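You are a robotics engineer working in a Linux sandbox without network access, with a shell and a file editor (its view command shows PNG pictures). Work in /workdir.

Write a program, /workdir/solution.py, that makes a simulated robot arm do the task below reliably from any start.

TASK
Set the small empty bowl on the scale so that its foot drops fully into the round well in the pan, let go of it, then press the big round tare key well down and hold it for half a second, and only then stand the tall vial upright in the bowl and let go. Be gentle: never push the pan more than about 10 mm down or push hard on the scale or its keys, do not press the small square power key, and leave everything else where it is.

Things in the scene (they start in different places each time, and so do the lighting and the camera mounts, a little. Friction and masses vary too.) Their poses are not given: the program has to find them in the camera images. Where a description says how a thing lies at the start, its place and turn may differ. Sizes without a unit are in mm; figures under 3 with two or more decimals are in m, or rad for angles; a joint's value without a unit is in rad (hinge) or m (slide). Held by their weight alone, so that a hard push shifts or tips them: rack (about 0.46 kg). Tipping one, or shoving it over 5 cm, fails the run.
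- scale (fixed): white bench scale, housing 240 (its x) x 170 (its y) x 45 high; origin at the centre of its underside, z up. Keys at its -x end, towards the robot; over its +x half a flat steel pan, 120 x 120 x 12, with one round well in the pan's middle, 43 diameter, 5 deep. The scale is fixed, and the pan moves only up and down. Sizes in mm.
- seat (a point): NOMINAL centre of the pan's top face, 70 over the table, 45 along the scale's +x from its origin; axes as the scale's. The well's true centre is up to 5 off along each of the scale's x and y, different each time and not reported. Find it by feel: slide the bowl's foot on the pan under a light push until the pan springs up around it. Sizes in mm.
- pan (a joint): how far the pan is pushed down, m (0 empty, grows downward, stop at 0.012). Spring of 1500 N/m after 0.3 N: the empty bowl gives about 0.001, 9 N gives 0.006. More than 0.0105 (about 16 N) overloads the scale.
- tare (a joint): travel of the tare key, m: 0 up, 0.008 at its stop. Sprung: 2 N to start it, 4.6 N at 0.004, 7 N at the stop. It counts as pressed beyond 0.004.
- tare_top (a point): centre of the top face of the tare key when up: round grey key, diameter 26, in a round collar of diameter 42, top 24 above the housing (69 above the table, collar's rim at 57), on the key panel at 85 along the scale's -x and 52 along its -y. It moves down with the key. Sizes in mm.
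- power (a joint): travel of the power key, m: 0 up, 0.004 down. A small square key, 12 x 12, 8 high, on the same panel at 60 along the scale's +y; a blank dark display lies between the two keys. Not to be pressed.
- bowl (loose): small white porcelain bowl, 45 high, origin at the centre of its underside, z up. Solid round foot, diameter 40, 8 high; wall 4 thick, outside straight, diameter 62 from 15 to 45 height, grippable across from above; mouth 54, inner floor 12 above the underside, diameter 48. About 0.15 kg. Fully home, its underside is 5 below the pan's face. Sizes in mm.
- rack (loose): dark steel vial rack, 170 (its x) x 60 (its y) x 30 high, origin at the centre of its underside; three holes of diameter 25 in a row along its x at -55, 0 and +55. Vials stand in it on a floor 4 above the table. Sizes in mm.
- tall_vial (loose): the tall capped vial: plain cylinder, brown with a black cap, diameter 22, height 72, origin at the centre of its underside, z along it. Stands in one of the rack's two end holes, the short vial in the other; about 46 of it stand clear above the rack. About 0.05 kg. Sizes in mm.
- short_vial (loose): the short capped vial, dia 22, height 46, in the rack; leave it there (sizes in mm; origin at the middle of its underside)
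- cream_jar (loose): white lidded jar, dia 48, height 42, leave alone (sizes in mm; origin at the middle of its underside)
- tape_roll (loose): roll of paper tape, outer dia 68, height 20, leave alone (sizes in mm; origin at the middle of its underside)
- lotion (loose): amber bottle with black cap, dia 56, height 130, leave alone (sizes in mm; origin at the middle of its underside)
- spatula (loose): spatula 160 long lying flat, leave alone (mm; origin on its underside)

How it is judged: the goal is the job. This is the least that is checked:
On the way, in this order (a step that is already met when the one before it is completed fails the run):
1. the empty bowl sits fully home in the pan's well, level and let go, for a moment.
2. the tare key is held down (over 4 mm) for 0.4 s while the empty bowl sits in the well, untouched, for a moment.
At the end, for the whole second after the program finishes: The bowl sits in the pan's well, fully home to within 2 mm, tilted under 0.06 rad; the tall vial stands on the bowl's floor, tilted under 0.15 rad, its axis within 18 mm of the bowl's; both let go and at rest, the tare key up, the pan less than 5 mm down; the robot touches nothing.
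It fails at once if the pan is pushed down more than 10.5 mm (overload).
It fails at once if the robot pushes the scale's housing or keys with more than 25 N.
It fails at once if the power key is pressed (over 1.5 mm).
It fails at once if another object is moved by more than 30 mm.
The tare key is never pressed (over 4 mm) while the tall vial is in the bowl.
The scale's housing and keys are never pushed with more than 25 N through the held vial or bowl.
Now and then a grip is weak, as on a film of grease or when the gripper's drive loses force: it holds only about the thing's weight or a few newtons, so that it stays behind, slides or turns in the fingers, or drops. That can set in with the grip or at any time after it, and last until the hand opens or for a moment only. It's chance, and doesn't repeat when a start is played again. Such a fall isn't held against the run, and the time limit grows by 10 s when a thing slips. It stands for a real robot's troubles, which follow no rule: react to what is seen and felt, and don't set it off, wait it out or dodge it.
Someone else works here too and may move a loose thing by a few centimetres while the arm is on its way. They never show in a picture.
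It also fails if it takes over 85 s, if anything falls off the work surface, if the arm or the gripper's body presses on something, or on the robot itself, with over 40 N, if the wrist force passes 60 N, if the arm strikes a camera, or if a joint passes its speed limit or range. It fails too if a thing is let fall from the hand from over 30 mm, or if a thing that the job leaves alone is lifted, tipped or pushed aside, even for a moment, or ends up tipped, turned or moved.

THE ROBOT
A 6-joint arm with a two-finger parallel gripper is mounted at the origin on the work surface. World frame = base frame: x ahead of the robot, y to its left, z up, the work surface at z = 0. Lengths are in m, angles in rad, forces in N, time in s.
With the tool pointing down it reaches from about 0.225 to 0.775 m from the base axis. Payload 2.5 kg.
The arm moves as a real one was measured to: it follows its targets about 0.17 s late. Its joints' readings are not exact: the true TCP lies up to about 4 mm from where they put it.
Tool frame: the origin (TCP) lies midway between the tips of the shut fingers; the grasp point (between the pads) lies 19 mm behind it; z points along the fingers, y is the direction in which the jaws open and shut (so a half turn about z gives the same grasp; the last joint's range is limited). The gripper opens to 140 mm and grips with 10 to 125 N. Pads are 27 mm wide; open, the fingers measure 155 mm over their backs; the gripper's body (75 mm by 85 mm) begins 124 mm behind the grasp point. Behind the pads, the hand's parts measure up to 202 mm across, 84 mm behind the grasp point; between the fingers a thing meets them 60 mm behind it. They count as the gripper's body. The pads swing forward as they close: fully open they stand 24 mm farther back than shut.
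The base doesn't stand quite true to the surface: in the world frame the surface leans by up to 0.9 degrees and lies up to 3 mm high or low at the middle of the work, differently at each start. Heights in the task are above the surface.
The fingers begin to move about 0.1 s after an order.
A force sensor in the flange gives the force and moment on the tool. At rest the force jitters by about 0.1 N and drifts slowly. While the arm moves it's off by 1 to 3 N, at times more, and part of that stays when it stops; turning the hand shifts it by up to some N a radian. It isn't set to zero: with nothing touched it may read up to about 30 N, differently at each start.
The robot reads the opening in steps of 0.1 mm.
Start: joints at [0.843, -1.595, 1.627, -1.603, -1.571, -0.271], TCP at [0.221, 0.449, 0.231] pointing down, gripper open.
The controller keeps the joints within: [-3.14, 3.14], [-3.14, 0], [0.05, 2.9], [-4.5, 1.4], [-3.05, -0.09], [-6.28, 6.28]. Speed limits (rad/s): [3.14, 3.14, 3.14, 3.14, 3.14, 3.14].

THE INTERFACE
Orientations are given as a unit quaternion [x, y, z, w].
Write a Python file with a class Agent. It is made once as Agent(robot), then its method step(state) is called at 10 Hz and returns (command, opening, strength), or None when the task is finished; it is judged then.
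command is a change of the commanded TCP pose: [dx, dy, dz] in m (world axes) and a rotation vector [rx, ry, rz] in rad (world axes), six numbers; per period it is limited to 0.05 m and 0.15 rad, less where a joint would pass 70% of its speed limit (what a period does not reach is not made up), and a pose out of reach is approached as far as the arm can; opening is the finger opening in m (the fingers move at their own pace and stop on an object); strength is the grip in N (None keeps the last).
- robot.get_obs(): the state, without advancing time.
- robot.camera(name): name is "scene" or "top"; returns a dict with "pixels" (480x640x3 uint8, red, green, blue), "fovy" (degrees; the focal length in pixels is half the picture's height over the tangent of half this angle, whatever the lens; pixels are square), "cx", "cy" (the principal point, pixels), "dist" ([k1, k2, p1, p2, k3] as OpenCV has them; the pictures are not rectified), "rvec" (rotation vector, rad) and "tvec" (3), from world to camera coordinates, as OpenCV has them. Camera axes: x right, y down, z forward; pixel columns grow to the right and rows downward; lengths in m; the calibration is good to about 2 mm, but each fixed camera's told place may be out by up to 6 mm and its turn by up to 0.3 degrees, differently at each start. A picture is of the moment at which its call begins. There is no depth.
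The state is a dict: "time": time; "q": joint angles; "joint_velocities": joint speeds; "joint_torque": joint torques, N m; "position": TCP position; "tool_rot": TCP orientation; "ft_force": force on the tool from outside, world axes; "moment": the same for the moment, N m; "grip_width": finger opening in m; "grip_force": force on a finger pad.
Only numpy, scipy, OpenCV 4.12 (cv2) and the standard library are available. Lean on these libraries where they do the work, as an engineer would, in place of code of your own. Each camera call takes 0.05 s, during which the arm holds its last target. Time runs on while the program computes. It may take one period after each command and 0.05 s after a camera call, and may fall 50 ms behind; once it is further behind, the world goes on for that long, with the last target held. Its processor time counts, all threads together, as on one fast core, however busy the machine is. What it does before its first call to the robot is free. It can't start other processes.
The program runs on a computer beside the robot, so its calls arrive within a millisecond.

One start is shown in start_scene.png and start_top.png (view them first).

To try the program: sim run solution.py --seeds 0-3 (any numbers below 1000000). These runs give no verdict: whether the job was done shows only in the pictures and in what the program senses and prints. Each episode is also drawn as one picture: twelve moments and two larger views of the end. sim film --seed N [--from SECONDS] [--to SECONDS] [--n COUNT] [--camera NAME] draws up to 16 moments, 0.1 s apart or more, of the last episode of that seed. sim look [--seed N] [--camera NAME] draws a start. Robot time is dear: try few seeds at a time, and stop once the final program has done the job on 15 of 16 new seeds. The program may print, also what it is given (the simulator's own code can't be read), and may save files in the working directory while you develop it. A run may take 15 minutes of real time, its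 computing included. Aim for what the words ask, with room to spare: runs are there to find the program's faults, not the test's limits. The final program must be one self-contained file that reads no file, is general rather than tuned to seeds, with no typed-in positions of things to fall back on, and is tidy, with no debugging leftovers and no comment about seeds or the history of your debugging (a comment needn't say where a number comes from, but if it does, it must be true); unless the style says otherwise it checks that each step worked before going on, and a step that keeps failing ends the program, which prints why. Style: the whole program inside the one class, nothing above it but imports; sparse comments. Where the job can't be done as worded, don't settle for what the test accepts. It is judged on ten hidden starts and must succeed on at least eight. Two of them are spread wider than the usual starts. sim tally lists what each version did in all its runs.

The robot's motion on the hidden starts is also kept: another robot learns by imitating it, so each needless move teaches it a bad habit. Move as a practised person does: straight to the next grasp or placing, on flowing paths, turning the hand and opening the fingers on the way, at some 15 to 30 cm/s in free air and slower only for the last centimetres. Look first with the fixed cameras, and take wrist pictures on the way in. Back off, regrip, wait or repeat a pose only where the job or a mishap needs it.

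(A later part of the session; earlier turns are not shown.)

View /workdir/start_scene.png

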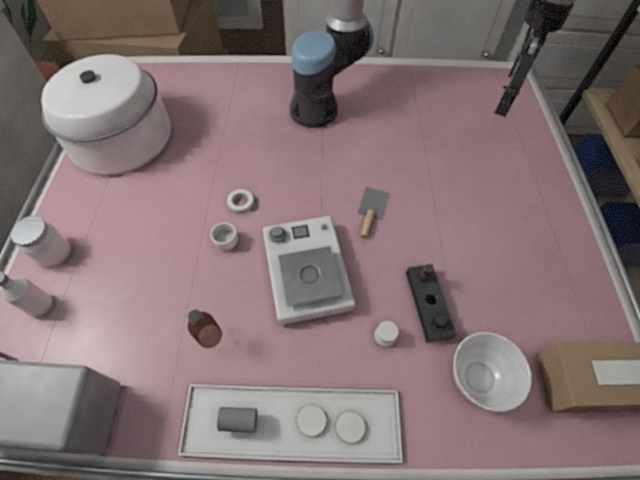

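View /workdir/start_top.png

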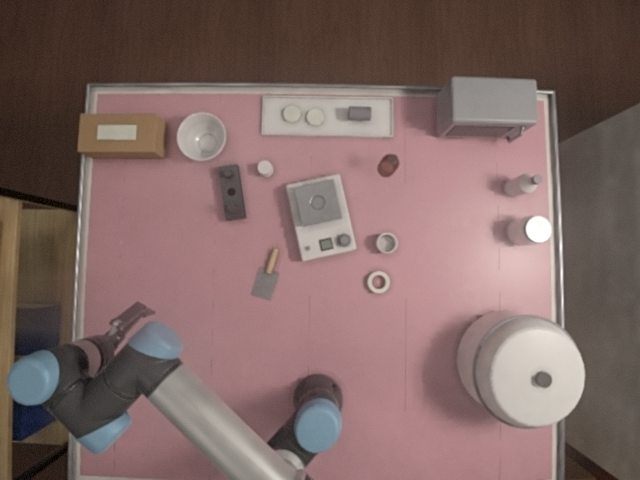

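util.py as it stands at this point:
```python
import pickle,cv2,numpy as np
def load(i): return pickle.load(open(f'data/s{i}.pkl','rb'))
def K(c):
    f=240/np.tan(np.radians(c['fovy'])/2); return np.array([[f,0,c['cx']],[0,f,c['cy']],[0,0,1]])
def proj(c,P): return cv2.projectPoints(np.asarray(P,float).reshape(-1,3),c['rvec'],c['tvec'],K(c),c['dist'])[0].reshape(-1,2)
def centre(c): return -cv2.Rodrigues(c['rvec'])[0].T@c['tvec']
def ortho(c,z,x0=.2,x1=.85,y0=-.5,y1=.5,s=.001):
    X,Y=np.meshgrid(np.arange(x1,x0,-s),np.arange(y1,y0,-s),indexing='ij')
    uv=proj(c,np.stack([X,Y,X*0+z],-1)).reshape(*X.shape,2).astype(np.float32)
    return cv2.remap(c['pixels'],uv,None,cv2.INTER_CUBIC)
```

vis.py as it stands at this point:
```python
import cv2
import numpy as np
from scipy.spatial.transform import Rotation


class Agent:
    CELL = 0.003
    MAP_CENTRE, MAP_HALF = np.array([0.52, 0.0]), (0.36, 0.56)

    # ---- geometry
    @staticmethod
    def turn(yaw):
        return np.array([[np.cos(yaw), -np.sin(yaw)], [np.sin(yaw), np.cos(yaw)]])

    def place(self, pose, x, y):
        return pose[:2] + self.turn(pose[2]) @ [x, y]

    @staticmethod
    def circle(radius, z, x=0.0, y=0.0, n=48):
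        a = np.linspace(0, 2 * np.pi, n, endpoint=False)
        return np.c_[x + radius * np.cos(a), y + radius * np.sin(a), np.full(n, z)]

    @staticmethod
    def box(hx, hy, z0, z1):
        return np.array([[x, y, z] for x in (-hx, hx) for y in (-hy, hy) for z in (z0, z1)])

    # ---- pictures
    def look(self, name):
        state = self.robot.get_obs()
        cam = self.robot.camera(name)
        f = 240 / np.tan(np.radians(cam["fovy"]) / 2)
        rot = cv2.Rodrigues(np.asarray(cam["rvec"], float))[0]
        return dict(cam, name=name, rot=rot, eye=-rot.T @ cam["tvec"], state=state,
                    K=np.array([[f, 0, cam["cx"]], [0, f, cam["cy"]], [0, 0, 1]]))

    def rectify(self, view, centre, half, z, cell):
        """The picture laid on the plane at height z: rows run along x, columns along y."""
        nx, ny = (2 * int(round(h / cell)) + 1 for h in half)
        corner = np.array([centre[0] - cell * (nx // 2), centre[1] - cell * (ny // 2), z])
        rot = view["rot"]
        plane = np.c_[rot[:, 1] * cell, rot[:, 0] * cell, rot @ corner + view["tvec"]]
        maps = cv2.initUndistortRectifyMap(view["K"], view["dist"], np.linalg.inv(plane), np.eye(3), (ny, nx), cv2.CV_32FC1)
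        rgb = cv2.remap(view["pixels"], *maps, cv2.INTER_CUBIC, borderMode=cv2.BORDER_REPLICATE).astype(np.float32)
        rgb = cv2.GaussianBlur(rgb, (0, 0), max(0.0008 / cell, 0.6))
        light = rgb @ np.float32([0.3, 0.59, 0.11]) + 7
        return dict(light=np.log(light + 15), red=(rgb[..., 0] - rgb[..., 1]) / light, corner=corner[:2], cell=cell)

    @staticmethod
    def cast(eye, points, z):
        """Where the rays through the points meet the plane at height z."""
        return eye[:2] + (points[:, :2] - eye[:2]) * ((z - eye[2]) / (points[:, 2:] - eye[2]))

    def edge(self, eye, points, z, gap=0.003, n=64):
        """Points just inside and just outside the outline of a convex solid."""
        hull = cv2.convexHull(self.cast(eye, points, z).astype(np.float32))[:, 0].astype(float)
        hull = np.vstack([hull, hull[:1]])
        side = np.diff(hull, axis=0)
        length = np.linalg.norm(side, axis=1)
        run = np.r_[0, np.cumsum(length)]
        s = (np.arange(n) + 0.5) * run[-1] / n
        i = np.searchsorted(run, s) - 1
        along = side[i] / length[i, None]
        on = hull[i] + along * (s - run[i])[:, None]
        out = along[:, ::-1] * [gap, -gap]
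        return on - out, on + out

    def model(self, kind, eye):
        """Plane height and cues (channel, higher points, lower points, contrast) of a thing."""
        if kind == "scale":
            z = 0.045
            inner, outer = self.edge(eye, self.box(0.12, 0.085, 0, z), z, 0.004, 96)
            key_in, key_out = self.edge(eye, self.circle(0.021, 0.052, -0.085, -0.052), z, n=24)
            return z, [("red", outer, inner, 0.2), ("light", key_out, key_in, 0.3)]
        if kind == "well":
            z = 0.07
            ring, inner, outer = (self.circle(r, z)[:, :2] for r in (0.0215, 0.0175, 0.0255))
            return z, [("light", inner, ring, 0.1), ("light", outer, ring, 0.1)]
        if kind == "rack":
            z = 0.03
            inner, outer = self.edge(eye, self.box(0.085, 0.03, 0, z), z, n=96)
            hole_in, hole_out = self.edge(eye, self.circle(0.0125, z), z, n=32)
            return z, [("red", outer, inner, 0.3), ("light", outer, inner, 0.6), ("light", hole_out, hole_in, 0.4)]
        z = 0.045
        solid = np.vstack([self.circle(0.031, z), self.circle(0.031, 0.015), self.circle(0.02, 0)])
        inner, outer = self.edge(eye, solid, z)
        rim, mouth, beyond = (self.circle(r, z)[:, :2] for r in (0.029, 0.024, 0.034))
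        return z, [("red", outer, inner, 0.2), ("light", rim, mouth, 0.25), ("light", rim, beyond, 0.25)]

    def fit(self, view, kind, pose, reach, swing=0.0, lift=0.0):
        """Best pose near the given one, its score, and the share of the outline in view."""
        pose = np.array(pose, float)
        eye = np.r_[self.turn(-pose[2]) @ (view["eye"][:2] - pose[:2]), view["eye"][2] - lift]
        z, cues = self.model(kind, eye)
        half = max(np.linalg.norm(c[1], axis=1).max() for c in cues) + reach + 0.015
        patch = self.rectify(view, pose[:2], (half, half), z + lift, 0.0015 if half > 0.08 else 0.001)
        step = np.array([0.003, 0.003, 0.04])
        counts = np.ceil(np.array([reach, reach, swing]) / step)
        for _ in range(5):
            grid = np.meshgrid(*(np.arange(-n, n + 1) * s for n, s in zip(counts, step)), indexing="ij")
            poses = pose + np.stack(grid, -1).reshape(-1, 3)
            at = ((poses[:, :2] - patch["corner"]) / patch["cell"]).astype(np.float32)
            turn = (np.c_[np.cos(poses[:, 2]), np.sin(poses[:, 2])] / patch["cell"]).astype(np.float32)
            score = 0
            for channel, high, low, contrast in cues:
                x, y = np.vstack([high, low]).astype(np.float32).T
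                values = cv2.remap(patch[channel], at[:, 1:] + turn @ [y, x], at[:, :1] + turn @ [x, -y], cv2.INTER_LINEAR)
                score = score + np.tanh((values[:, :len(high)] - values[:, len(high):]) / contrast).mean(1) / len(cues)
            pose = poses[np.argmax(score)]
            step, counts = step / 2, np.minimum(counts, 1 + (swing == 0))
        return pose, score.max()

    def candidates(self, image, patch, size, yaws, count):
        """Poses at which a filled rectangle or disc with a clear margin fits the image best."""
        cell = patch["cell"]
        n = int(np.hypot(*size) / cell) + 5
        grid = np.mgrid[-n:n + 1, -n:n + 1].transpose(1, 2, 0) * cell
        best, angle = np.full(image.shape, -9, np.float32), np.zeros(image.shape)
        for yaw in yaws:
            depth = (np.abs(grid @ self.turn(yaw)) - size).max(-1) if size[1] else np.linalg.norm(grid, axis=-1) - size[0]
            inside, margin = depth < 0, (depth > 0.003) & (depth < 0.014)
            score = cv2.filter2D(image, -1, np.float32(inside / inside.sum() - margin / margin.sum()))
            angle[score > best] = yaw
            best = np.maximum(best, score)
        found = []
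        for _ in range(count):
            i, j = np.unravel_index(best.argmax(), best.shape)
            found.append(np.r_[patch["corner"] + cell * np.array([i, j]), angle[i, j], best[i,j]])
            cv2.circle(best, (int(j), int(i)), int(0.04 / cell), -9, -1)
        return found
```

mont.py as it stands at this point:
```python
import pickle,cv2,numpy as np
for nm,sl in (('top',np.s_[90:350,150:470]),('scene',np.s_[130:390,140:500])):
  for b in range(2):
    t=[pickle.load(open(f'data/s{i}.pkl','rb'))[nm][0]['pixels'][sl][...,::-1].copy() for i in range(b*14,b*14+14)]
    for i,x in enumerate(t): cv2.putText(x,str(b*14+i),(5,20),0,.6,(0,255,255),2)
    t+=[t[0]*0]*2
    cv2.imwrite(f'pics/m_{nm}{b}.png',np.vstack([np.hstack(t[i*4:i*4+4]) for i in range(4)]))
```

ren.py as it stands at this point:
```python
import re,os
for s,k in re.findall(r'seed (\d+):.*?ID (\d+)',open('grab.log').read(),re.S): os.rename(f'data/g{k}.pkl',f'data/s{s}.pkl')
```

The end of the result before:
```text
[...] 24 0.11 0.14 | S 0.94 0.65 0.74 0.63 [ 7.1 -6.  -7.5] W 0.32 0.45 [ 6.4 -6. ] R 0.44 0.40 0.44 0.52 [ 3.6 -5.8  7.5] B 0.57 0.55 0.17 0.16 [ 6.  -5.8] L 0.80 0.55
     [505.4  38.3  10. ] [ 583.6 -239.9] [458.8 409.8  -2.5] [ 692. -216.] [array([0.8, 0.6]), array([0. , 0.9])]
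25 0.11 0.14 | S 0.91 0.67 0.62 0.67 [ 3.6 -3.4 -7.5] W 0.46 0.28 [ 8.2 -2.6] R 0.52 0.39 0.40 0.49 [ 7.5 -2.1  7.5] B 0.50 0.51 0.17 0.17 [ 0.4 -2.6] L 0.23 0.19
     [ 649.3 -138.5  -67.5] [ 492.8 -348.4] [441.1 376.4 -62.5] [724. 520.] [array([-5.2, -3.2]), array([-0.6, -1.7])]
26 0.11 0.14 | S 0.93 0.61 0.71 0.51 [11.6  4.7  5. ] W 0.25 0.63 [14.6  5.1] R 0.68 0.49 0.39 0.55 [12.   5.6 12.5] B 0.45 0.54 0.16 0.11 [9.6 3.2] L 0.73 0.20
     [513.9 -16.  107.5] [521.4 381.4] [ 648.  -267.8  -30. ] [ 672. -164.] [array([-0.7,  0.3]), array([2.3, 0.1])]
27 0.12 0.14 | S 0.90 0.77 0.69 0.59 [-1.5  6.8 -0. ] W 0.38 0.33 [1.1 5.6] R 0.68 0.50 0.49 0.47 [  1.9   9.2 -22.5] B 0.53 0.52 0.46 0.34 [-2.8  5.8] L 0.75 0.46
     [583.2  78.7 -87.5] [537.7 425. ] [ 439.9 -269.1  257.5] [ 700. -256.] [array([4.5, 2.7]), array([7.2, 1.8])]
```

```bash
cd /workdir; cat > t3.py <<'E'
from util import *
import vis,time,sys
class R:
    def __init__(s,d): s.d=d
    def get_obs(s): return s.d['state']
    def camera(s,n): return s.d[n][0]
T=[]
for i in (2,3,5,9,10,11,16,17,18,19,25,13):
    a=vis.Agent(); a.robot=R(load(i)); t=time.time()
    V=[a.look('top'),a.look('scene')]
    p=a.rectify(V[0],a.MAP_CENTRE,a.MAP_HALF,.035,.004)
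    red=p['red']/np.median(p['red']); grey=np.clip(1.5-2*red,0,1)
    sc=a.candidates(grey,p,(.12,.085),np.arange(-1.2,1.21,.15),2)
    for v in V:
        s=a.fit(v,'scale',sc[0][:3],.015,.12)[0]
        w=a.fit(v,'well',np.r_[a.place(s,.045,0),0],.008)[0]
        c=a.place(s,.045,0)
        o=ortho(v,.07,c[0]-.075,c[0]+.075,c[1]-.075,c[1]+.075,.0005)[:300,:300].astype(float)
        o=np.clip((o-o[100:200,100:200].mean())*3+128,0,255).astype(np.uint8).copy()
        px=lambda q:tuple(int(k) for k in ((c+.075-q)/.0005)[::-1])
        for q in a.circle(.0215,0,w[0],w[1],16): cv2.circle(o,px(q[:2]),1,(255,0,0),-1)
        for sx in(-1,1):
            for sy in (-1,1): cv2.circle(o,px(a.place(s,.045+.06*sx,.06*sy)),2,(0,255,0),-1)
        T.append(o)
cv2.imwrite('pics/o.png',np.vstack([np.hstack(T[i*6:i*6+6]) for i in range(4)])[...,::-1])
E
python3 t3.py
```

View /workdir/pics/o.png

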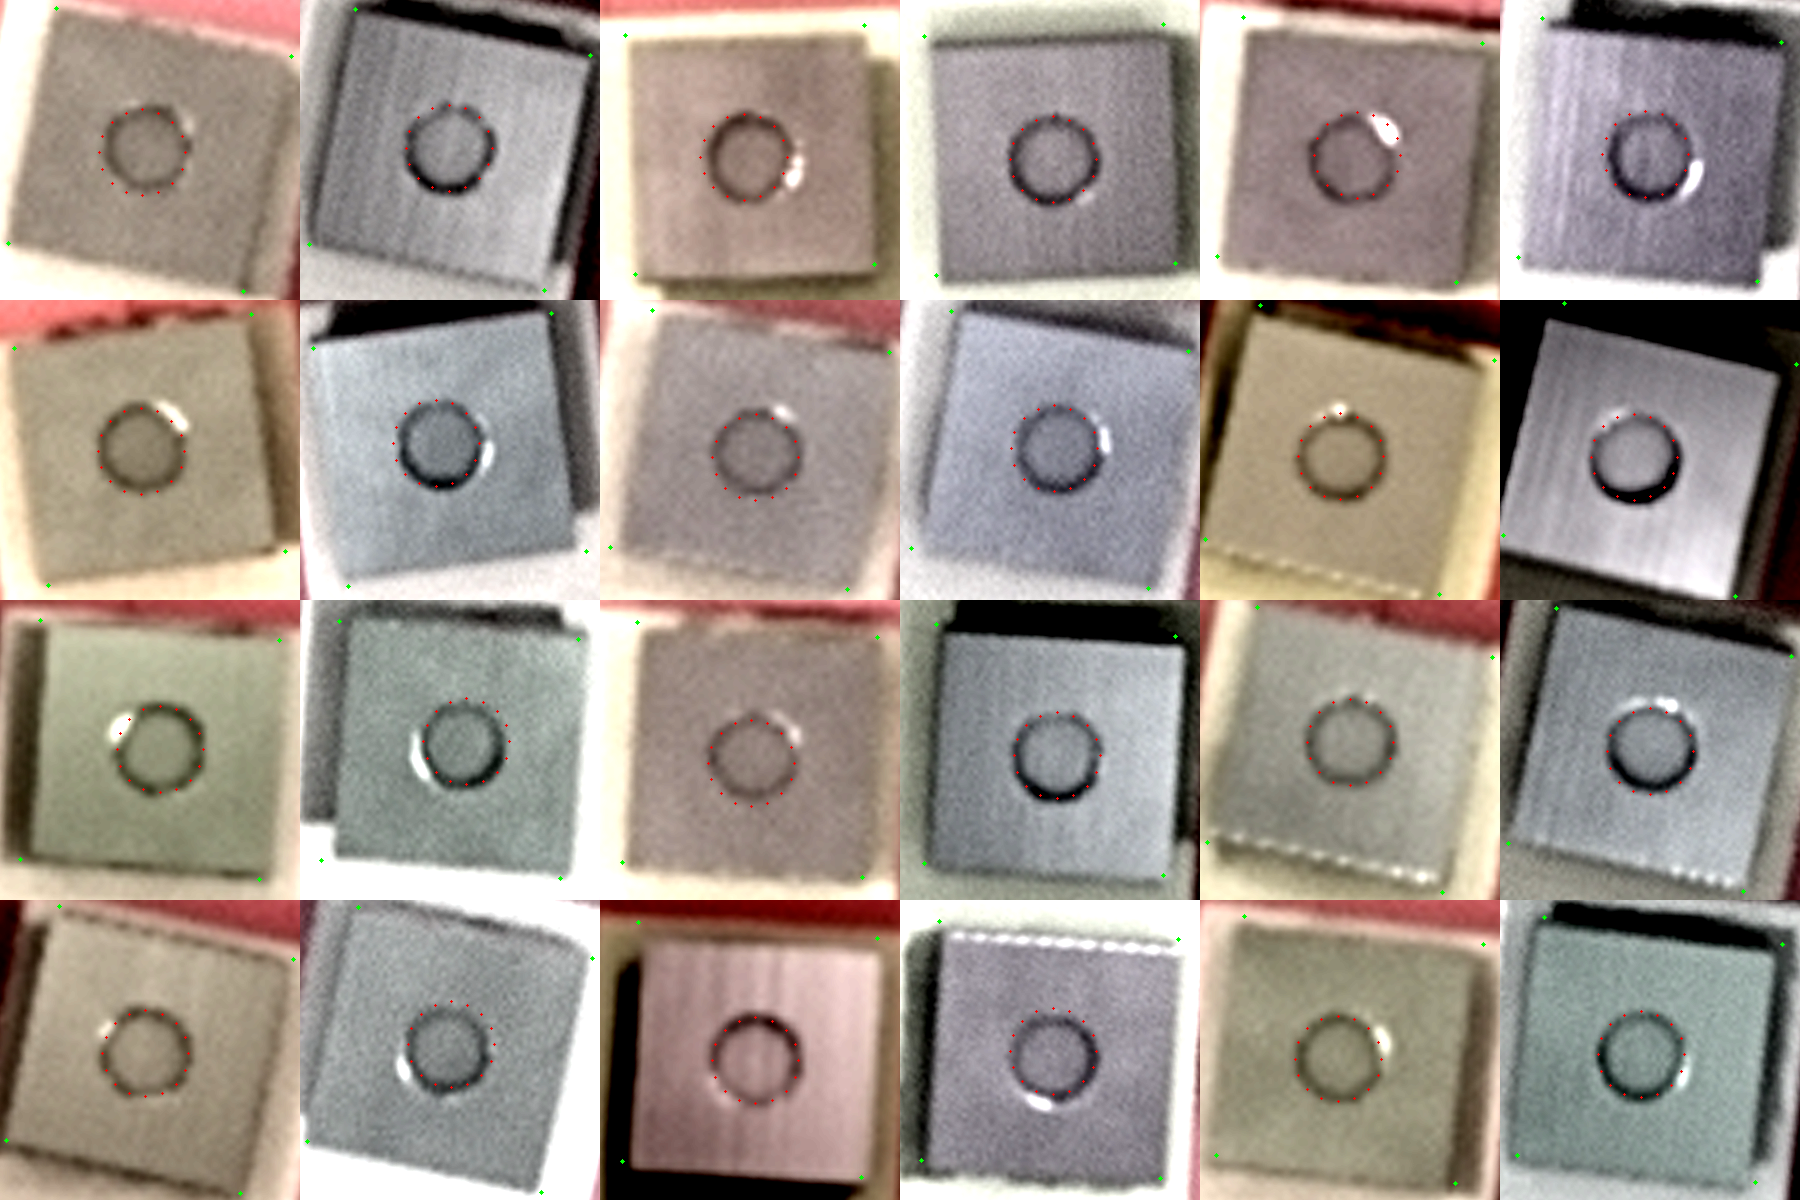

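```bash
cd /workdir; sed -i 's/(0.0215, 0.0175, 0.0255)/(0.0207, 0.0167, 0.0247)/' vis.py; sed -i 's/a.circle(.0215/a.circle(.0207/; s/tuple(int(k) for/tuple(int(round(k)) for/' t3.py; python3 t3.py; python3 t2.py | sed 's/R .*//' 
```

View /workdir/pics/o.png

```text
0 0.13 0.16 | S 0.91 0.73 0.75 0.67 [-12.4  -2.4  -2.5] W 0.53 0.63 [-10.3  -1.4] 
1 0.12 0.15 | S 0.88 0.59 0.73 0.64 [ 7.9 -7.5  5. ] W 0.54 0.80 [ 8.6 -7.8] 
2 0.12 0.15 | S 0.92 0.67 0.75 0.65 [-5.2  5.6  7.5] W 0.34 0.72 [-5.9  5. ] 
3 0.12 0.15 | S 0.90 0.62 0.71 0.66 [2.8 5.6 7.5] W 0.45 0.77 [2.2 4.6] 
4 0.13 0.16 | S 0.90 0.59 0.75 0.52 [-1.3  1.5 15. ] W 0.56 0.76 [-0.4  1.4] 
5 0.12 0.15 | S 0.95 0.77 0.77 0.71 [ 0.2 -1.7  7.5] W 0.44 0.52 [2.5 0.7] 
6 0.12 0.15 | S 0.90 0.65 0.69 0.54 [ 4.1  3.2 12.5] W 0.49 0.75 [3.8 2.6] 
7 0.12 0.15 | S 0.94 0.62 0.74 0.70 [-3.9  3.9 -2.5] W 0.60 0.75 [-2.8  3.5] 
8 0.12 0.15 | S 0.97 0.69 0.73 0.50 [7.1 1.5 0. ] W 0.57 0.70 [6.9 0.8] 
9 0.12 0.15 | S 0.95 0.74 0.69 0.66 [-9.2  1.3  5. ] W 0.38 0.55 [-7.   1.7] 
10 0.12 0.15 | S 0.94 0.62 0.73 0.62 [1.3 5.4 7.5] W 0.44 0.56 [2.9 4.8] 
11 0.12 0.15 | S 0.89 0.59 0.76 0.49 [  5.8  -4.3 -25. ] W 0.47 0.70 [ 4.8 -2.2] 
12 0.12 0.15 | S 0.96 0.63 0.77 0.62 [ 3.4 -2.6  5. ] W 0.48 0.46 [ 3.2 -2.4] 
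13 0.12 0.15 | S 0.95 0.61 0.70 0.71 [-6.4 -1.3  2.5] W 0.41 0.66 [-4.7 -2. ] 
14 0.12 0.15 | S 0.94 0.62 0.76 0.65 [ 1.5 -0.6  5. ] W 0.56 0.46 [ 2.6 -1.3] 
15 0.12 0.15 | S 0.89 0.58 0.69 0.68 [ 3.2 -3.4 -7.5] W 0.55 0.67 [ 2.4 -3. ] 
16 0.12 0.15 | S 0.90 0.65 0.74 0.68 [ 5.1  9.9 10. ] W 0.55 0.44 [8.3 8.1] 
17 0.12 0.15 | S 0.92 0.58 0.71 0.68 [11.4 -4.3 12.5] W 0.32 0.77 [11.8 -5.6] 
18 0.12 0.16 | S 0.92 0.60 0.73 0.55 [3.2 0.4 5. ] W 0.60 0.67 [ 0.6 -0.3] 
19 0.12 0.15 | S 0.89 0.77 0.73 0.73 [-9.2 -2.8  7.5] W 0.58 0.39 [-6.1 -4. ] 
20 0.12 0.15 | S 0.92 0.58 0.78 0.56 [ 0.2  2.1 -5. ] W 0.50 0.72 [-1.3  0.5] 
21 0.12 0.15 | S 0.91 0.59 0.71 0.69 [-8.6 -5.6  5. ] W 0.63 0.70 [-6.9 -6.2] 
22 0.12 0.15 | S 0.88 0.61 0.75 0.65 [-2.4  5.8  7.5] W 0.58 0.67 [-1.   5.8] 
23 0.11 0.14 | S 0.92 0.61 0.73 0.66 [-3.9  7.1  5. ] W 0.62 0.50 [-2.6  7.7] 
24 0.11 0.14 | S 0.94 0.65 0.74 0.63 [ 7.1 -6.  -7.5] W 0.53 0.66 [ 5.3 -6.3] 
25 0.12 0.15 | S 0.91 0.67 0.62 0.67 [ 3.6 -3.4 -7.5] W 0.57 0.49 [ 4.7 -2.2] 
26 0.12 0.14 | S 0.93 0.61 0.71 0.51 [11.6  4.7  5. ] W 0.44 0.78 [11.8  5.5] 
27 0.12 0.15 | S 0.90 0.77 0.69 0.59 [-1.5  6.8 -0. ] W 0.55 0.53 [-1.7  5.8]
```

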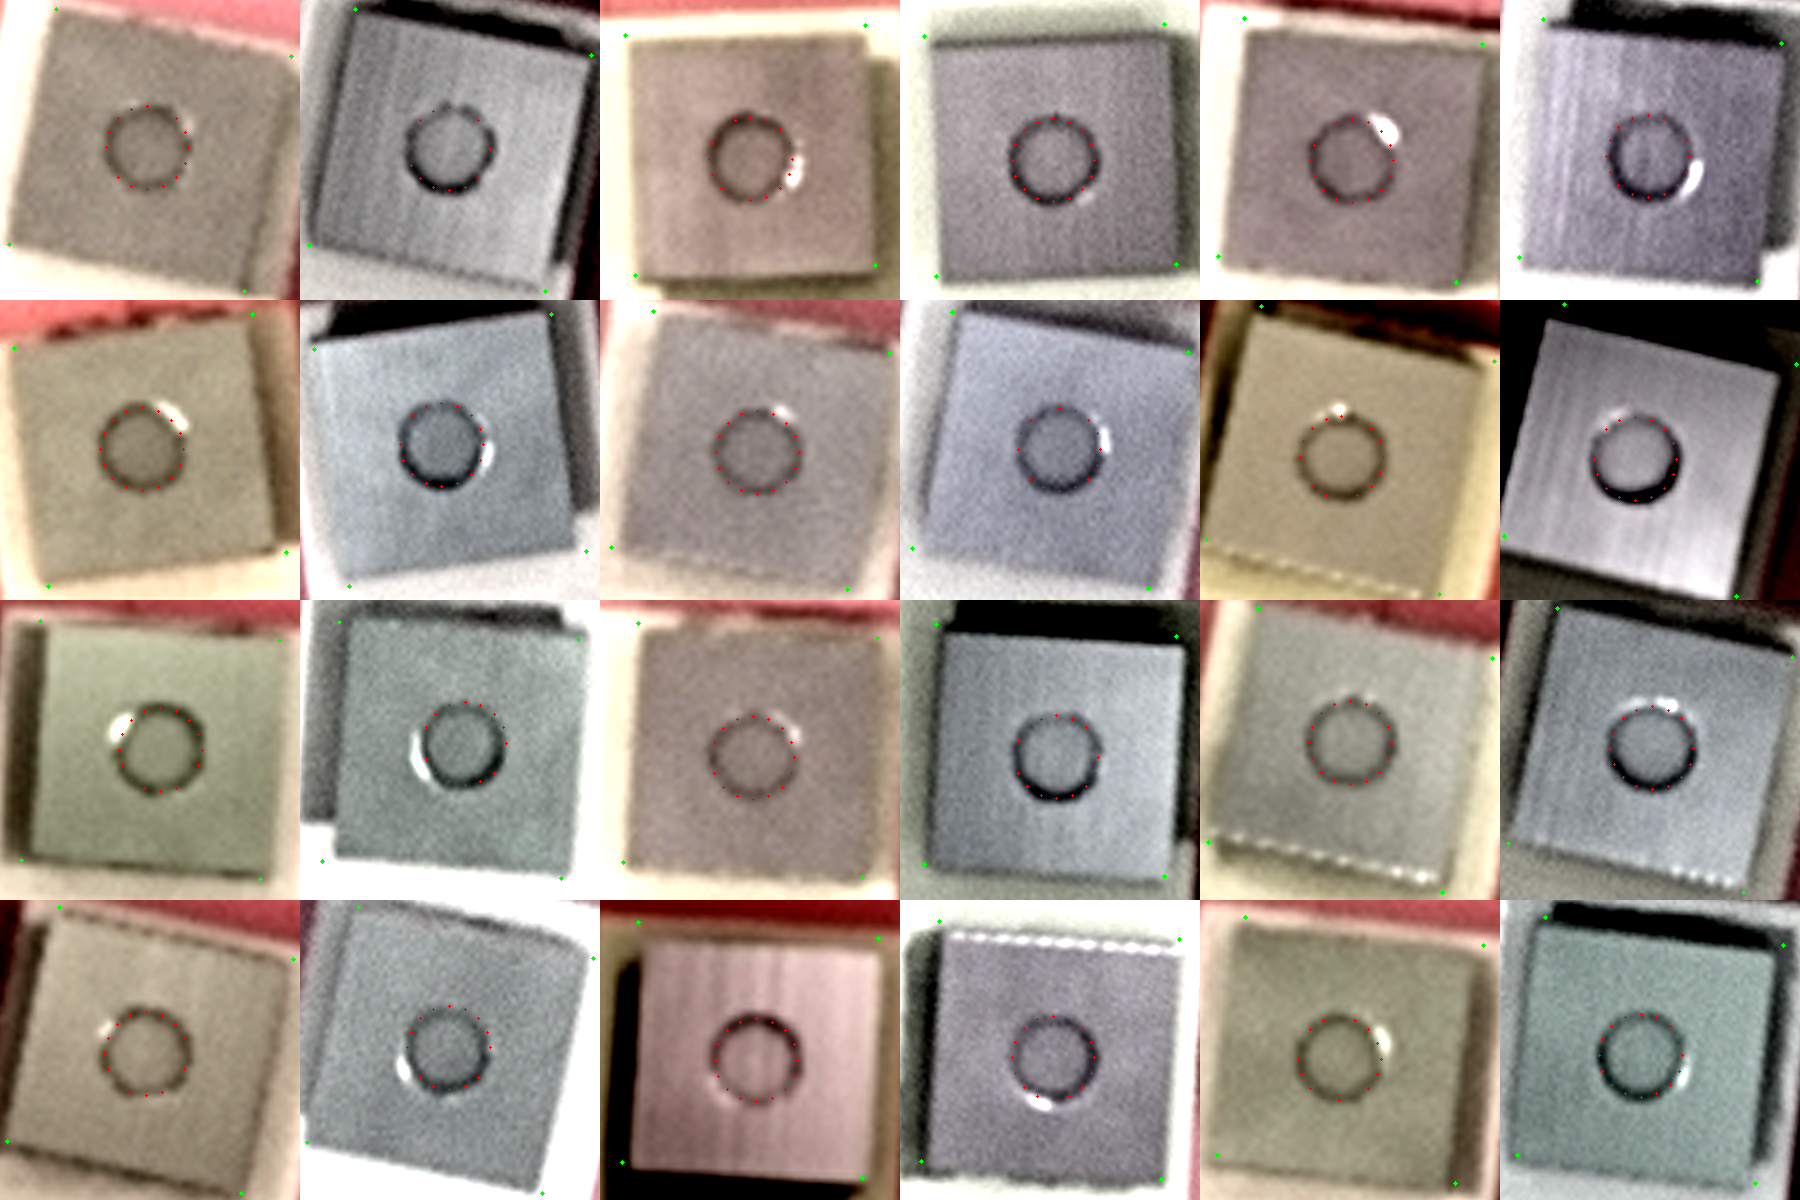

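```bash
cd /workdir; python3 - <<'E'
src=open('vis.py').read()
src=src.replace("angle[i, j], best[i,j]]","angle[i, j]]")
head='''
    def __init__(self, robot):
        cv2.setNumThreads(1)
        self.robot = robot
        self.job = self.run()
        self.opening, self.strength = 0.14, 40.0
        self.target = None

    def step(self, state):
        self.state = state
        if self.target is None:
            self.target = np.array(state["position"])
            self.sent = self.target.copy()
            self.sent_rot = Rotation.from_quat(state["tool_rot"])
            x = self.sent_rot.apply([1, 0, 0])
            self.yaw = np.arctan2(x[1], x[0])
        try:
            next(self.job)
        except StopIteration:
            return None
        except RuntimeError as why:
            print("Stopped:", why)
            return None
        rot = Rotation.from_euler("xz", [np.pi, self.yaw])
        move = self.limit(self.target - self.sent, 0.049)
        spin = self.limit((rot * self.sent_rot.inv()).as_rotvec(), 0.145)
        self.sent = self.sent + move
        self.sent_rot = Rotation.from_rotvec(spin) * self.sent_rot
        return np.r_[move, spin], self.opening, self.strength

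    @staticmethod
    def limit(v, most):
        return v * min(1.0, most / (np.linalg.norm(v) + 1e-12))

    def note(self, *a):
        print("%.1f" % self.state["time"], *a)
'''
body='''
    def survey(self):
        views = [self.look("top"), self.look("scene")]
        top, scene = (self.rectify(v, self.MAP_CENTRE, self.MAP_HALF, 0.035, 0.004) for v in views)
        red = top["red"] / np.median(top["red"])
        grey = np.clip(1.5 - 2 * red, 0, 1)
        dark = np.clip((np.median(top["light"]) - top["light"]) / 0.4, 0, 1)

        def best(kind, guesses, swing):
            fits = [[self.fit(v, kind, g, 0.015, swing) for v in views] for g in guesses]
            a, b = max(fits, key=lambda f: f[0][1] + f[1][1])
            return a[0], b[0]
        scale = best("scale", self.candidates(grey, top, (0.12, 0.085), np.arange(-1.2, 1.21, 0.2), 1), 0.14)
        well = [self.fit(v, "well", np.r_[self.place(s, 0.045, 0), 0], 0.009)[0][:2] for v, s in zip(views, scale)]
        rack = best("rack", self.candidates((grey + dark) / 2, top, (0.085, 0.03), np.arange(-1.5, 1.6, 0.2), 2), 0.14)
        bowl = best("bowl", self.candidates(grey, top, (0.032, 0), [0], 6), 0)
        self.bias = (well[1] - well[0]) / 2
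        self.scale = (scale[0] + scale[1]) / 2
        self.well_seen = well[1]
        self.well = well[1] - self.bias
        self.rack, self.bowl = rack[1], bowl[1]
        brown = []
        for end in (-0.055, 0.055):
            r = 0
            for v, p in zip(views, rack):
                xy = self.cast(v["eye"], np.r_[self.place(p, end, 0), 0.036][None], 0.03)[0]
                r += self.rectify(v, xy, (0.005, 0.005), 0.03, 0.001)["red"].mean()
            brown.append(r)
        self.end = (-0.055, 0.055)[int(np.argmax(brown))]
        self.note("scale", self.scale, "bias", self.bias, "bowl", self.bowl, "rack", self.rack, brown)

    def travel(self, goal, yaw, out, entry, top, opening=None, watch=None, end_speed=0.0):
        p0 = self.target.copy()
        a, b = np.r_[p0[:2], max(out, p0[2])], np.r_[goal[:2], max(entry, goal[2])]
        c1 = np.r_[a[:2], top] if a[2] < top else a + (np.r_[b[:2], a[2]] - a) / 3
        t = np.linspace(0, 1, 60)[:, None]
        arch = (1 - t) ** 3 * a + 3 * t * (1 - t) ** 2 * c1 + 3 * t * t * (1 - t) * np.r_[b[:2], top] + t ** 3 * b
        pts = np.vstack([p0, arch, goal])
        run = np.r_[0, np.cumsum(np.linalg.norm(np.diff(pts, axis=0), axis=1))]
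        s, v, yaw0, shift, want, last = 0.0, 0.0, self.yaw, np.zeros(2), np.zeros(2), self.state["time"] - 0.1
        while s < run[-1]:
            dt, last = min(self.state["time"] - last, 0.15), self.state["time"]
            v = min(v + 0.7 * dt, 0.28, np.sqrt(2 * 0.3 * (run[-1] - s)))
            s = min(s + v * dt, run[-1])
            if watch:
                want = watch() - goal[:2]
            shift += self.limit(want - shift, 0.01)
            self.target = np.array([np.interp(s, run, c) for c in pts.T]) + np.r_[shift, 0]
            u = np.clip((s - run[1]) / (run[-2] - run[1]), 0, 1)
            self.yaw = yaw0 + (yaw - yaw0) * u * u * (3 - 2 * u)
            if opening is not None and s > run[1]:
                self.opening = opening
            yield

    def wait(self, n):
        for _ in range(n):
            yield

    def track(self, kind):
        if self.state["position"][2] > 0.05:
            pose, score = self.fit(self.look("scene"), kind, getattr(self, kind), 0.02, 0.08 * (kind == "rack"))
            self.note(kind, pose, score, self.state["position"])
            if score > 0.3:
                setattr(self, kind, pose)
        return self.place(getattr(self, kind), self.end * (kind == "rack"), 0) - self.bias

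    def touch(self, zero, force, speed, depth):
        z = self.target[2] - depth
        while self.state["ft_force"][2] - zero[2] < force and self.target[2] > z:
            self.target[2] -= speed * 0.1
            yield

    def run(self):
        self.survey()
        yield from self.travel(np.r_[self.bowl[:2] - self.bias, 0.015], 0.0, 0, 0.07, 0.15, 0.092, lambda: self.track("bowl"))
        self.opening = 0.04
        yield from self.wait(8)
        self.note("grip", self.state["grip_width"], self.fit(self.look("scene"), "bowl", self.bowl, 0.012), self.state["position"])
        yield from self.travel(np.r_[self.well - [0.005, 0], 0.1], 0.0, 0.09, 0.1, 0.14)
        yield from self.wait(4)
        p = self.state["position"]
        pose, score = self.fit(self.look("scene"), "bowl", np.r_[p[:2] + self.bias, 0], 0.012, lift=p[2] - 0.015)
        self.note("held", pose, score, pose[:2] - p[:2])
        self.target[:2] += self.well_seen - [0.005, 0] - pose[:2]
        zero = self.state["ft_force"]
        yield from self.touch(zero, 2.0, 0.012, 0.03)
        yield from self.wait(4)
        p = self.state["position"]
        pose, score = self.fit(self.look("scene"), "bowl", np.r_[p[:2] + self.bias, 0], 0.012, lift=0.067)
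        self.note("down", pose, score, pose[:2] - p[:2], self.well_seen - pose[:2])
        way = self.well_seen - pose[:2]
        for _ in range(10):
            self.target[:2] += way / 10
            yield
        yield from self.wait(3)
        yield from self.touch(zero, 2.0, 0.012, 0.03)
        yield from self.wait(4)
        self.look("scene")
        self.opening = 0.085
        yield from self.wait(4)
        key = self.place(self.scale, -0.085, -0.052)
        yield from self.travel(np.r_[key, 0.082], 0.0, 0.125, 0.09, 0.15, 0.0)
        yield from self.wait(3)
        self.look("scene")
        zero = self.state["ft_force"]
        yield from self.touch(zero, 4.6, 0.012, 0.03)
        yield from self.wait(6)
        yield from self.travel(np.r_[self.place(self.rack, self.end, 0) - self.bias, 0.048], 0.0, 0.1, 0.1, 0.17, 0.05, lambda: self.track("rack"))
        yield from self.wait(2)
        self.look("scene")
        self.opening, self.strength = 0.0, 25.0
        yield from self.wait(8)
        self.look("scene")
        yield from self.travel(np.r_[self.well, 0.135], 0.0, 0.1, 0.17, 0.22)
        yield from self.wait(3)
        self.look("scene")
        zero = self.state["ft_force"]
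        yield from self.touch(zero, 1.5, 0.012, 0.03)
        yield from self.wait(2)
        self.opening = 0.05
        yield from self.wait(4)
        for _ in range(8):
            self.target[2] += 0.01
            yield
        yield from self.wait(3)
        self.look("scene")
'''
src=src.replace("\n    # ---- geometry",head+"\n    # ---- geometry")+body
open('proto.py','w').write(src)
E
cat > mkdbg.py <<'E'
import sys
src=open(sys.argv[1]).read().replace('class Agent','class Base').replace('Agent.','Base.')
src+='''
import pickle
np.set_printoptions(precision=4,suppress=True,linewidth=200)
class Agent(Base):
    def __init__(s,r):
        s.L=[];s.V=[]
        super().__init__(r)
    def look(s,n):
        v=super().look(n); s.V.append(v); return v
    def step(s,st):
        try: o=super().step(st)
        except Exception:
            import traceback; print(traceback.format_exc()); o=None
        s.L.append(dict(st,cmd=s.sent.copy(),op=s.opening))
        if o is None or st['time']>84:
            k=int(abs(s.V[0]['tvec'][0])*1e9)%1000000
            print('ID',k); pickle.dump((s.L,s.V),open(f'/workdir/data/r{k}.pkl','wb'))
        return o
'''
open('dbg.py','w').write(src)
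E
cat > go.sh <<'E'
python3 mkdbg.py $1; sim run dbg.py --seeds $2 > last.log; cat last.log
python3 - <<'P'
import re,os
for s,k in re.findall(r'seed (\d+):.*?ID (\d+)',open('last.log').read(),re.S): os.rename(f'data/r{k}.pkl',f'data/run{s}.pkl')
P
E
sh go.sh proto.py 0-1
```

```text
seed 0: ran (27.21 s, 0.11 s of it while the program computed)
  peaks (forces smoothed over 0.04 s; joint_speed as a share of its limit): {'wrist_N': 23.79, 'joint_speed': 0.32}
  printed:
    0.0 scale [ 0.6283 -0.0912 -0.24  ] bias [-0.005  -0.0008] bowl [ 0.4183 -0.3684  0.    ] rack [ 0.4904  0.4016 -0.305 ] [np.float32(0.099238716), np.float32(0.37443525)]
    0.0 bowl [ 0.4184 -0.3684  0.    ] 0.42764163 [0.2205 0.4487 0.2312]
    0.4 bowl [ 0.4183 -0.3682  0.    ] 0.4245931 [0.2207 0.4482 0.2312]
    0.5 bowl [ 0.4183 -0.3682  0.    ] 0.4174381 [0.2225 0.4415 0.2311]
    0.7 bowl [ 0.4181 -0.3686  0.    ] 0.38995126 [0.2282 0.42   0.231 ]
    0.8 bowl [ 0.4183 -0.3684  0.    ] 0.39350623 [0.2375 0.384  0.2302]
    1.0 bowl [ 0.4181 -0.3686  0.    ] 0.45814466 [0.2476 0.3439 0.2284]
    1.1 bowl [ 0.4183 -0.3684  0.    ] 0.45121557 [0.2578 0.3033 0.2259]
    1.3 bowl [ 0.4184 -0.3686  0.    ] 0.42696983 [0.2678 0.2626 0.2227]
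    1.4 bowl [ 0.4186 -0.3684  0.    ] 0.37758517 [0.2781 0.2221 0.219 ]
    1.6 bowl [ 0.4179 -0.3689  0.    ] 0.3912413 [0.2883 0.1816 0.2148]
    1.7 bowl [ 0.4181 -0.3686  0.    ] 0.40291893 [0.2985 0.1413 0.2103]
    1.9 bowl [ 0.4179 -0.3689  0.    ] 0.41313833 [0.3081 0.1007 0.2052]
    2.0 bowl [ 0.4177 -0.3687  0.    ] 0.41794997 [0.3181 0.0605 0.1998]
    2.2 bowl [ 0.4179 -0.3684  0.    ] 0.43141043 [0.3279 0.0201 0.1939]
    2.3 bowl [ 0.4177 -0.3686  0.    ] 0.43137658 [ 0.3377 -0.0201  0.1876]
    2.5 bowl [ 0.4177 -0.3684  0.    ] 0.4432928 [ 0.3477 -0.06    0.1808]
    2.6 bowl [ 0.4177 -0.3682  0.    ] 0.42887712 [ 0.3575 -0.1001  0.1735]
    2.8 bowl [ 0.4179 -0.368   0.    ] 0.40256727 [ 0.3673 -0.14    0.1654]
    2.9 bowl [ 0.4177 -0.3682  0.    ] 0.39448842 [ 0.3771 -0.1797  0.1565]
    3.1 bowl [ 0.4179 -0.3682  0.    ] 0.4118704 [ 0.3869 -0.2192  0.1466]
    3.2 bowl [ 0.4177 -0.3684  0.    ] 0.41107136 [ 0.3965 -0.2586  0.1353]
    3.4 bowl [ 0.4179 -0.3678  0.    ] 0.3966614 [ 0.4061 -0.2973  0.1217]
    3.5 bowl [ 0.4179 -0.368   0.    ] 0.45067596 [ 0.4149 -0.3336  0.1041]
    3.7 bowl [ 0.4177 -0.3678  0.    ] 0.43321243 [ 0.421  -0.3587  0.0801]
    3.8 bowl [ 0.4175 -0.3673  0.    ] 0.4318751 [ 0.4226 -0.3658  0.0531]
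    4.8 grip 0.059730000000000005 (array([ 0.4175, -0.3676,  0.    ]), np.float32(0.21962929)) [ 0.4231 -0.3672  0.0166]
    7.3 held [ 0.672  -0.1014  0.    ] 0.14253175 [ 0.0004 -0.0023]
    8.9 down [ 0.6672 -0.1035  0.    ] 0.14950432 [ 0.0008 -0.0059] [0.0044 0.0036]
    15.4 rack [ 0.4904  0.4014 -0.305 ] 0.4403562 [ 0.5335 -0.1215  0.0632]
    15.6 rack [ 0.4902  0.4016 -0.305 ] 0.44004092 [ 0.5334 -0.1214  0.0637]
    15.7 rack [ 0.4904  0.4014 -0.305 ] 0.44182205 [ 0.5333 -0.1215  0.0702]
    15.9 rack [ 0.4902  0.4014 -0.305 ] 0.44090867 [ 0.5335 -0.1194  0.0911]
    16.0 rack [ 0.4904  0.4014 -0.305 ] 0.44115418 [ 0.5348 -0.0992  0.1172]
    16.2 rack [ 0.4904  0.4014 -0.305 ] 0.4414027 [ 0.5358 -0.0636  0.1329]
    16.3 rack [ 0.4904  0.4014 -0.305 ] 0.44046023 [ 0.537  -0.0233  0.1417]
    16.5 rack [ 0.4906  0.4014 -0.305 ] 0.44126678 [0.5382 0.0182 0.147 ]
    16.6 rack [ 0.4904  0.4014 -0.305 ] 0.4407411 [0.5394 0.0599 0.1502]
    16.8 rack [ 0.4904  0.4014 -0.305 ] 0.44018823 [0.5407 0.1018 0.1519]
    16.9 rack [ 0.4904  0.4012 -0.315 ] 0.44222808 [0.5418 0.1437 0.1522]
    17.1 rack [ 0.4902  0.4012 -0.3125] 0.4427634 [0.543  0.1856 0.1512]
    17.2 rack [ 0.4904  0.4012 -0.305 ] 0.44506684 [0.5441 0.227  0.1488]
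    17.4 rack [ 0.4906  0.4012 -0.305 ] 0.41579047 [0.5452 0.2687 0.1447]
    17.5 rack [ 0.4902  0.4005 -0.3075] 0.3695304 [0.5466 0.3103 0.1379]
    17.7 rack [ 0.4906  0.4012 -0.305 ] 0.4045701 [0.5478 0.3497 0.1265]
    17.8 rack [ 0.4878  0.4022 -0.305 ] 0.3030373 [0.548  0.3762 0.1065]
    18.0 rack [ 0.5039  0.3877 -0.3225] 0.29340988 [0.5478 0.384  0.0815]
    ID 82762
seed 1: ran (24.77 s, 0.12 s of it while the program computed)
  peaks (forces smoothed over 0.04 s; joint_speed as a share of its limit): {'wrist_N': 17.78, 'joint_speed': 0.31}
  printed:
    0.0 scale [0.6145 0.1144 0.2337] bias [ 0.0042 -0.004 ] bowl [0.442  0.3436 0.    ] rack [ 0.4214 -0.284   0.185 ] [np.float32(0.49668545), np.float32(0.06715997)]
    0.0 bowl [0.442  0.3436 0.    ] 0.48168856 [0.2205 0.4487 0.2312]
    0.4 bowl [0.4418 0.3438 0.    ] 0.4875275 [0.2211 0.4485 0.2312]
    0.5 bowl [0.442  0.3436 0.    ] 0.4576568 [0.2272 0.4458 0.2308]
    0.7 bowl [0.442  0.3436 0.    ] 0.48159724 [0.2471 0.4369 0.2277]
    0.8 bowl [0.4416 0.3438 0.    ] 0.45765245 [0.2797 0.4221 0.2183]
    1.0 bowl [0.4418 0.3436 0.    ] 0.46305156 [0.3145 0.406  0.2037]
    1.1 bowl [0.442  0.3438 0.    ] 0.4741354 [0.3481 0.3904 0.1849]
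    1.3 bowl [0.442  0.3436 0.    ] 0.49507028 [0.3798 0.3755 0.1619]
    1.4 bowl [0.4422 0.3436 0.    ] 0.50705206 [0.408  0.3625 0.1341]
    1.6 bowl [0.442  0.3436 0.    ] 0.52688056 [0.4282 0.3528 0.1016]
    1.7 bowl [0.4422 0.3442 0.    ] 0.5517356 [0.4362 0.3488 0.0696]
    2.8 grip 0.059070000000000004 (array([0.4433, 0.3461, 0.    ]), np.float32(0.316979)) [0.4387 0.3485 0.0162]
    5.1 held [0.6545 0.1205 0.    ] 0.28987288 [ 0.0034 -0.0021]
    7.2 down [0.6556 0.1184 0.    ] 0.22893804 [ 0.0034 -0.0023] [0.0048 0.0002]
    13.6 rack [ 0.4212 -0.284   0.205 ] 0.52582514 [0.5438 0.0441 0.0631]
    13.8 rack [ 0.421  -0.2838  0.2   ] 0.5203957 [0.5438 0.044  0.0636]
    13.9 rack [ 0.4212 -0.2838  0.1975] 0.5197536 [0.5437 0.0436 0.0701]
    14.1 rack [ 0.4212 -0.2838  0.1975] 0.5210731 [0.5429 0.0416 0.0914]
    14.2 rack [ 0.4214 -0.2838  0.195 ] 0.5188334 [0.5345 0.0248 0.1191]
    14.4 rack [ 0.421  -0.2842  0.1975] 0.52580214 [ 0.5181 -0.006   0.1362]
    14.5 rack [ 0.4216 -0.284   0.1975] 0.5173986 [ 0.4991 -0.0413  0.1454]
    14.7 rack [ 0.4216 -0.2838  0.195 ] 0.51527023 [ 0.4792 -0.0781  0.1502]
    14.8 rack [ 0.421  -0.284   0.1975] 0.5230089 [ 0.4596 -0.1148  0.152 ]
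    15.0 rack [ 0.4212 -0.284   0.1975] 0.51655424 [ 0.4397 -0.1515  0.1514]
    15.1 rack [ 0.421  -0.2842  0.205 ] 0.50595 [ 0.4195 -0.1884  0.1483]
    15.3 rack [ 0.4221 -0.2838  0.1975] 0.49254212 [ 0.3999 -0.2249  0.1419]
    15.4 rack [ 0.4218 -0.284   0.1975] 0.5036926 [ 0.3814 -0.2597  0.13  ]
    15.6 rack [ 0.4214 -0.284   0.1975] 0.51742584 [ 0.3688 -0.2831  0.1093]
    15.7 rack [ 0.421  -0.2838  0.1975] 0.49239245 [ 0.3647 -0.2896  0.0838]
    ID 479080
seed 0 drawn, picture: /workdir/pics/film_30_0.png
seed 1 drawn, picture: /workdir/pics/film_30_1.png
2 run
```

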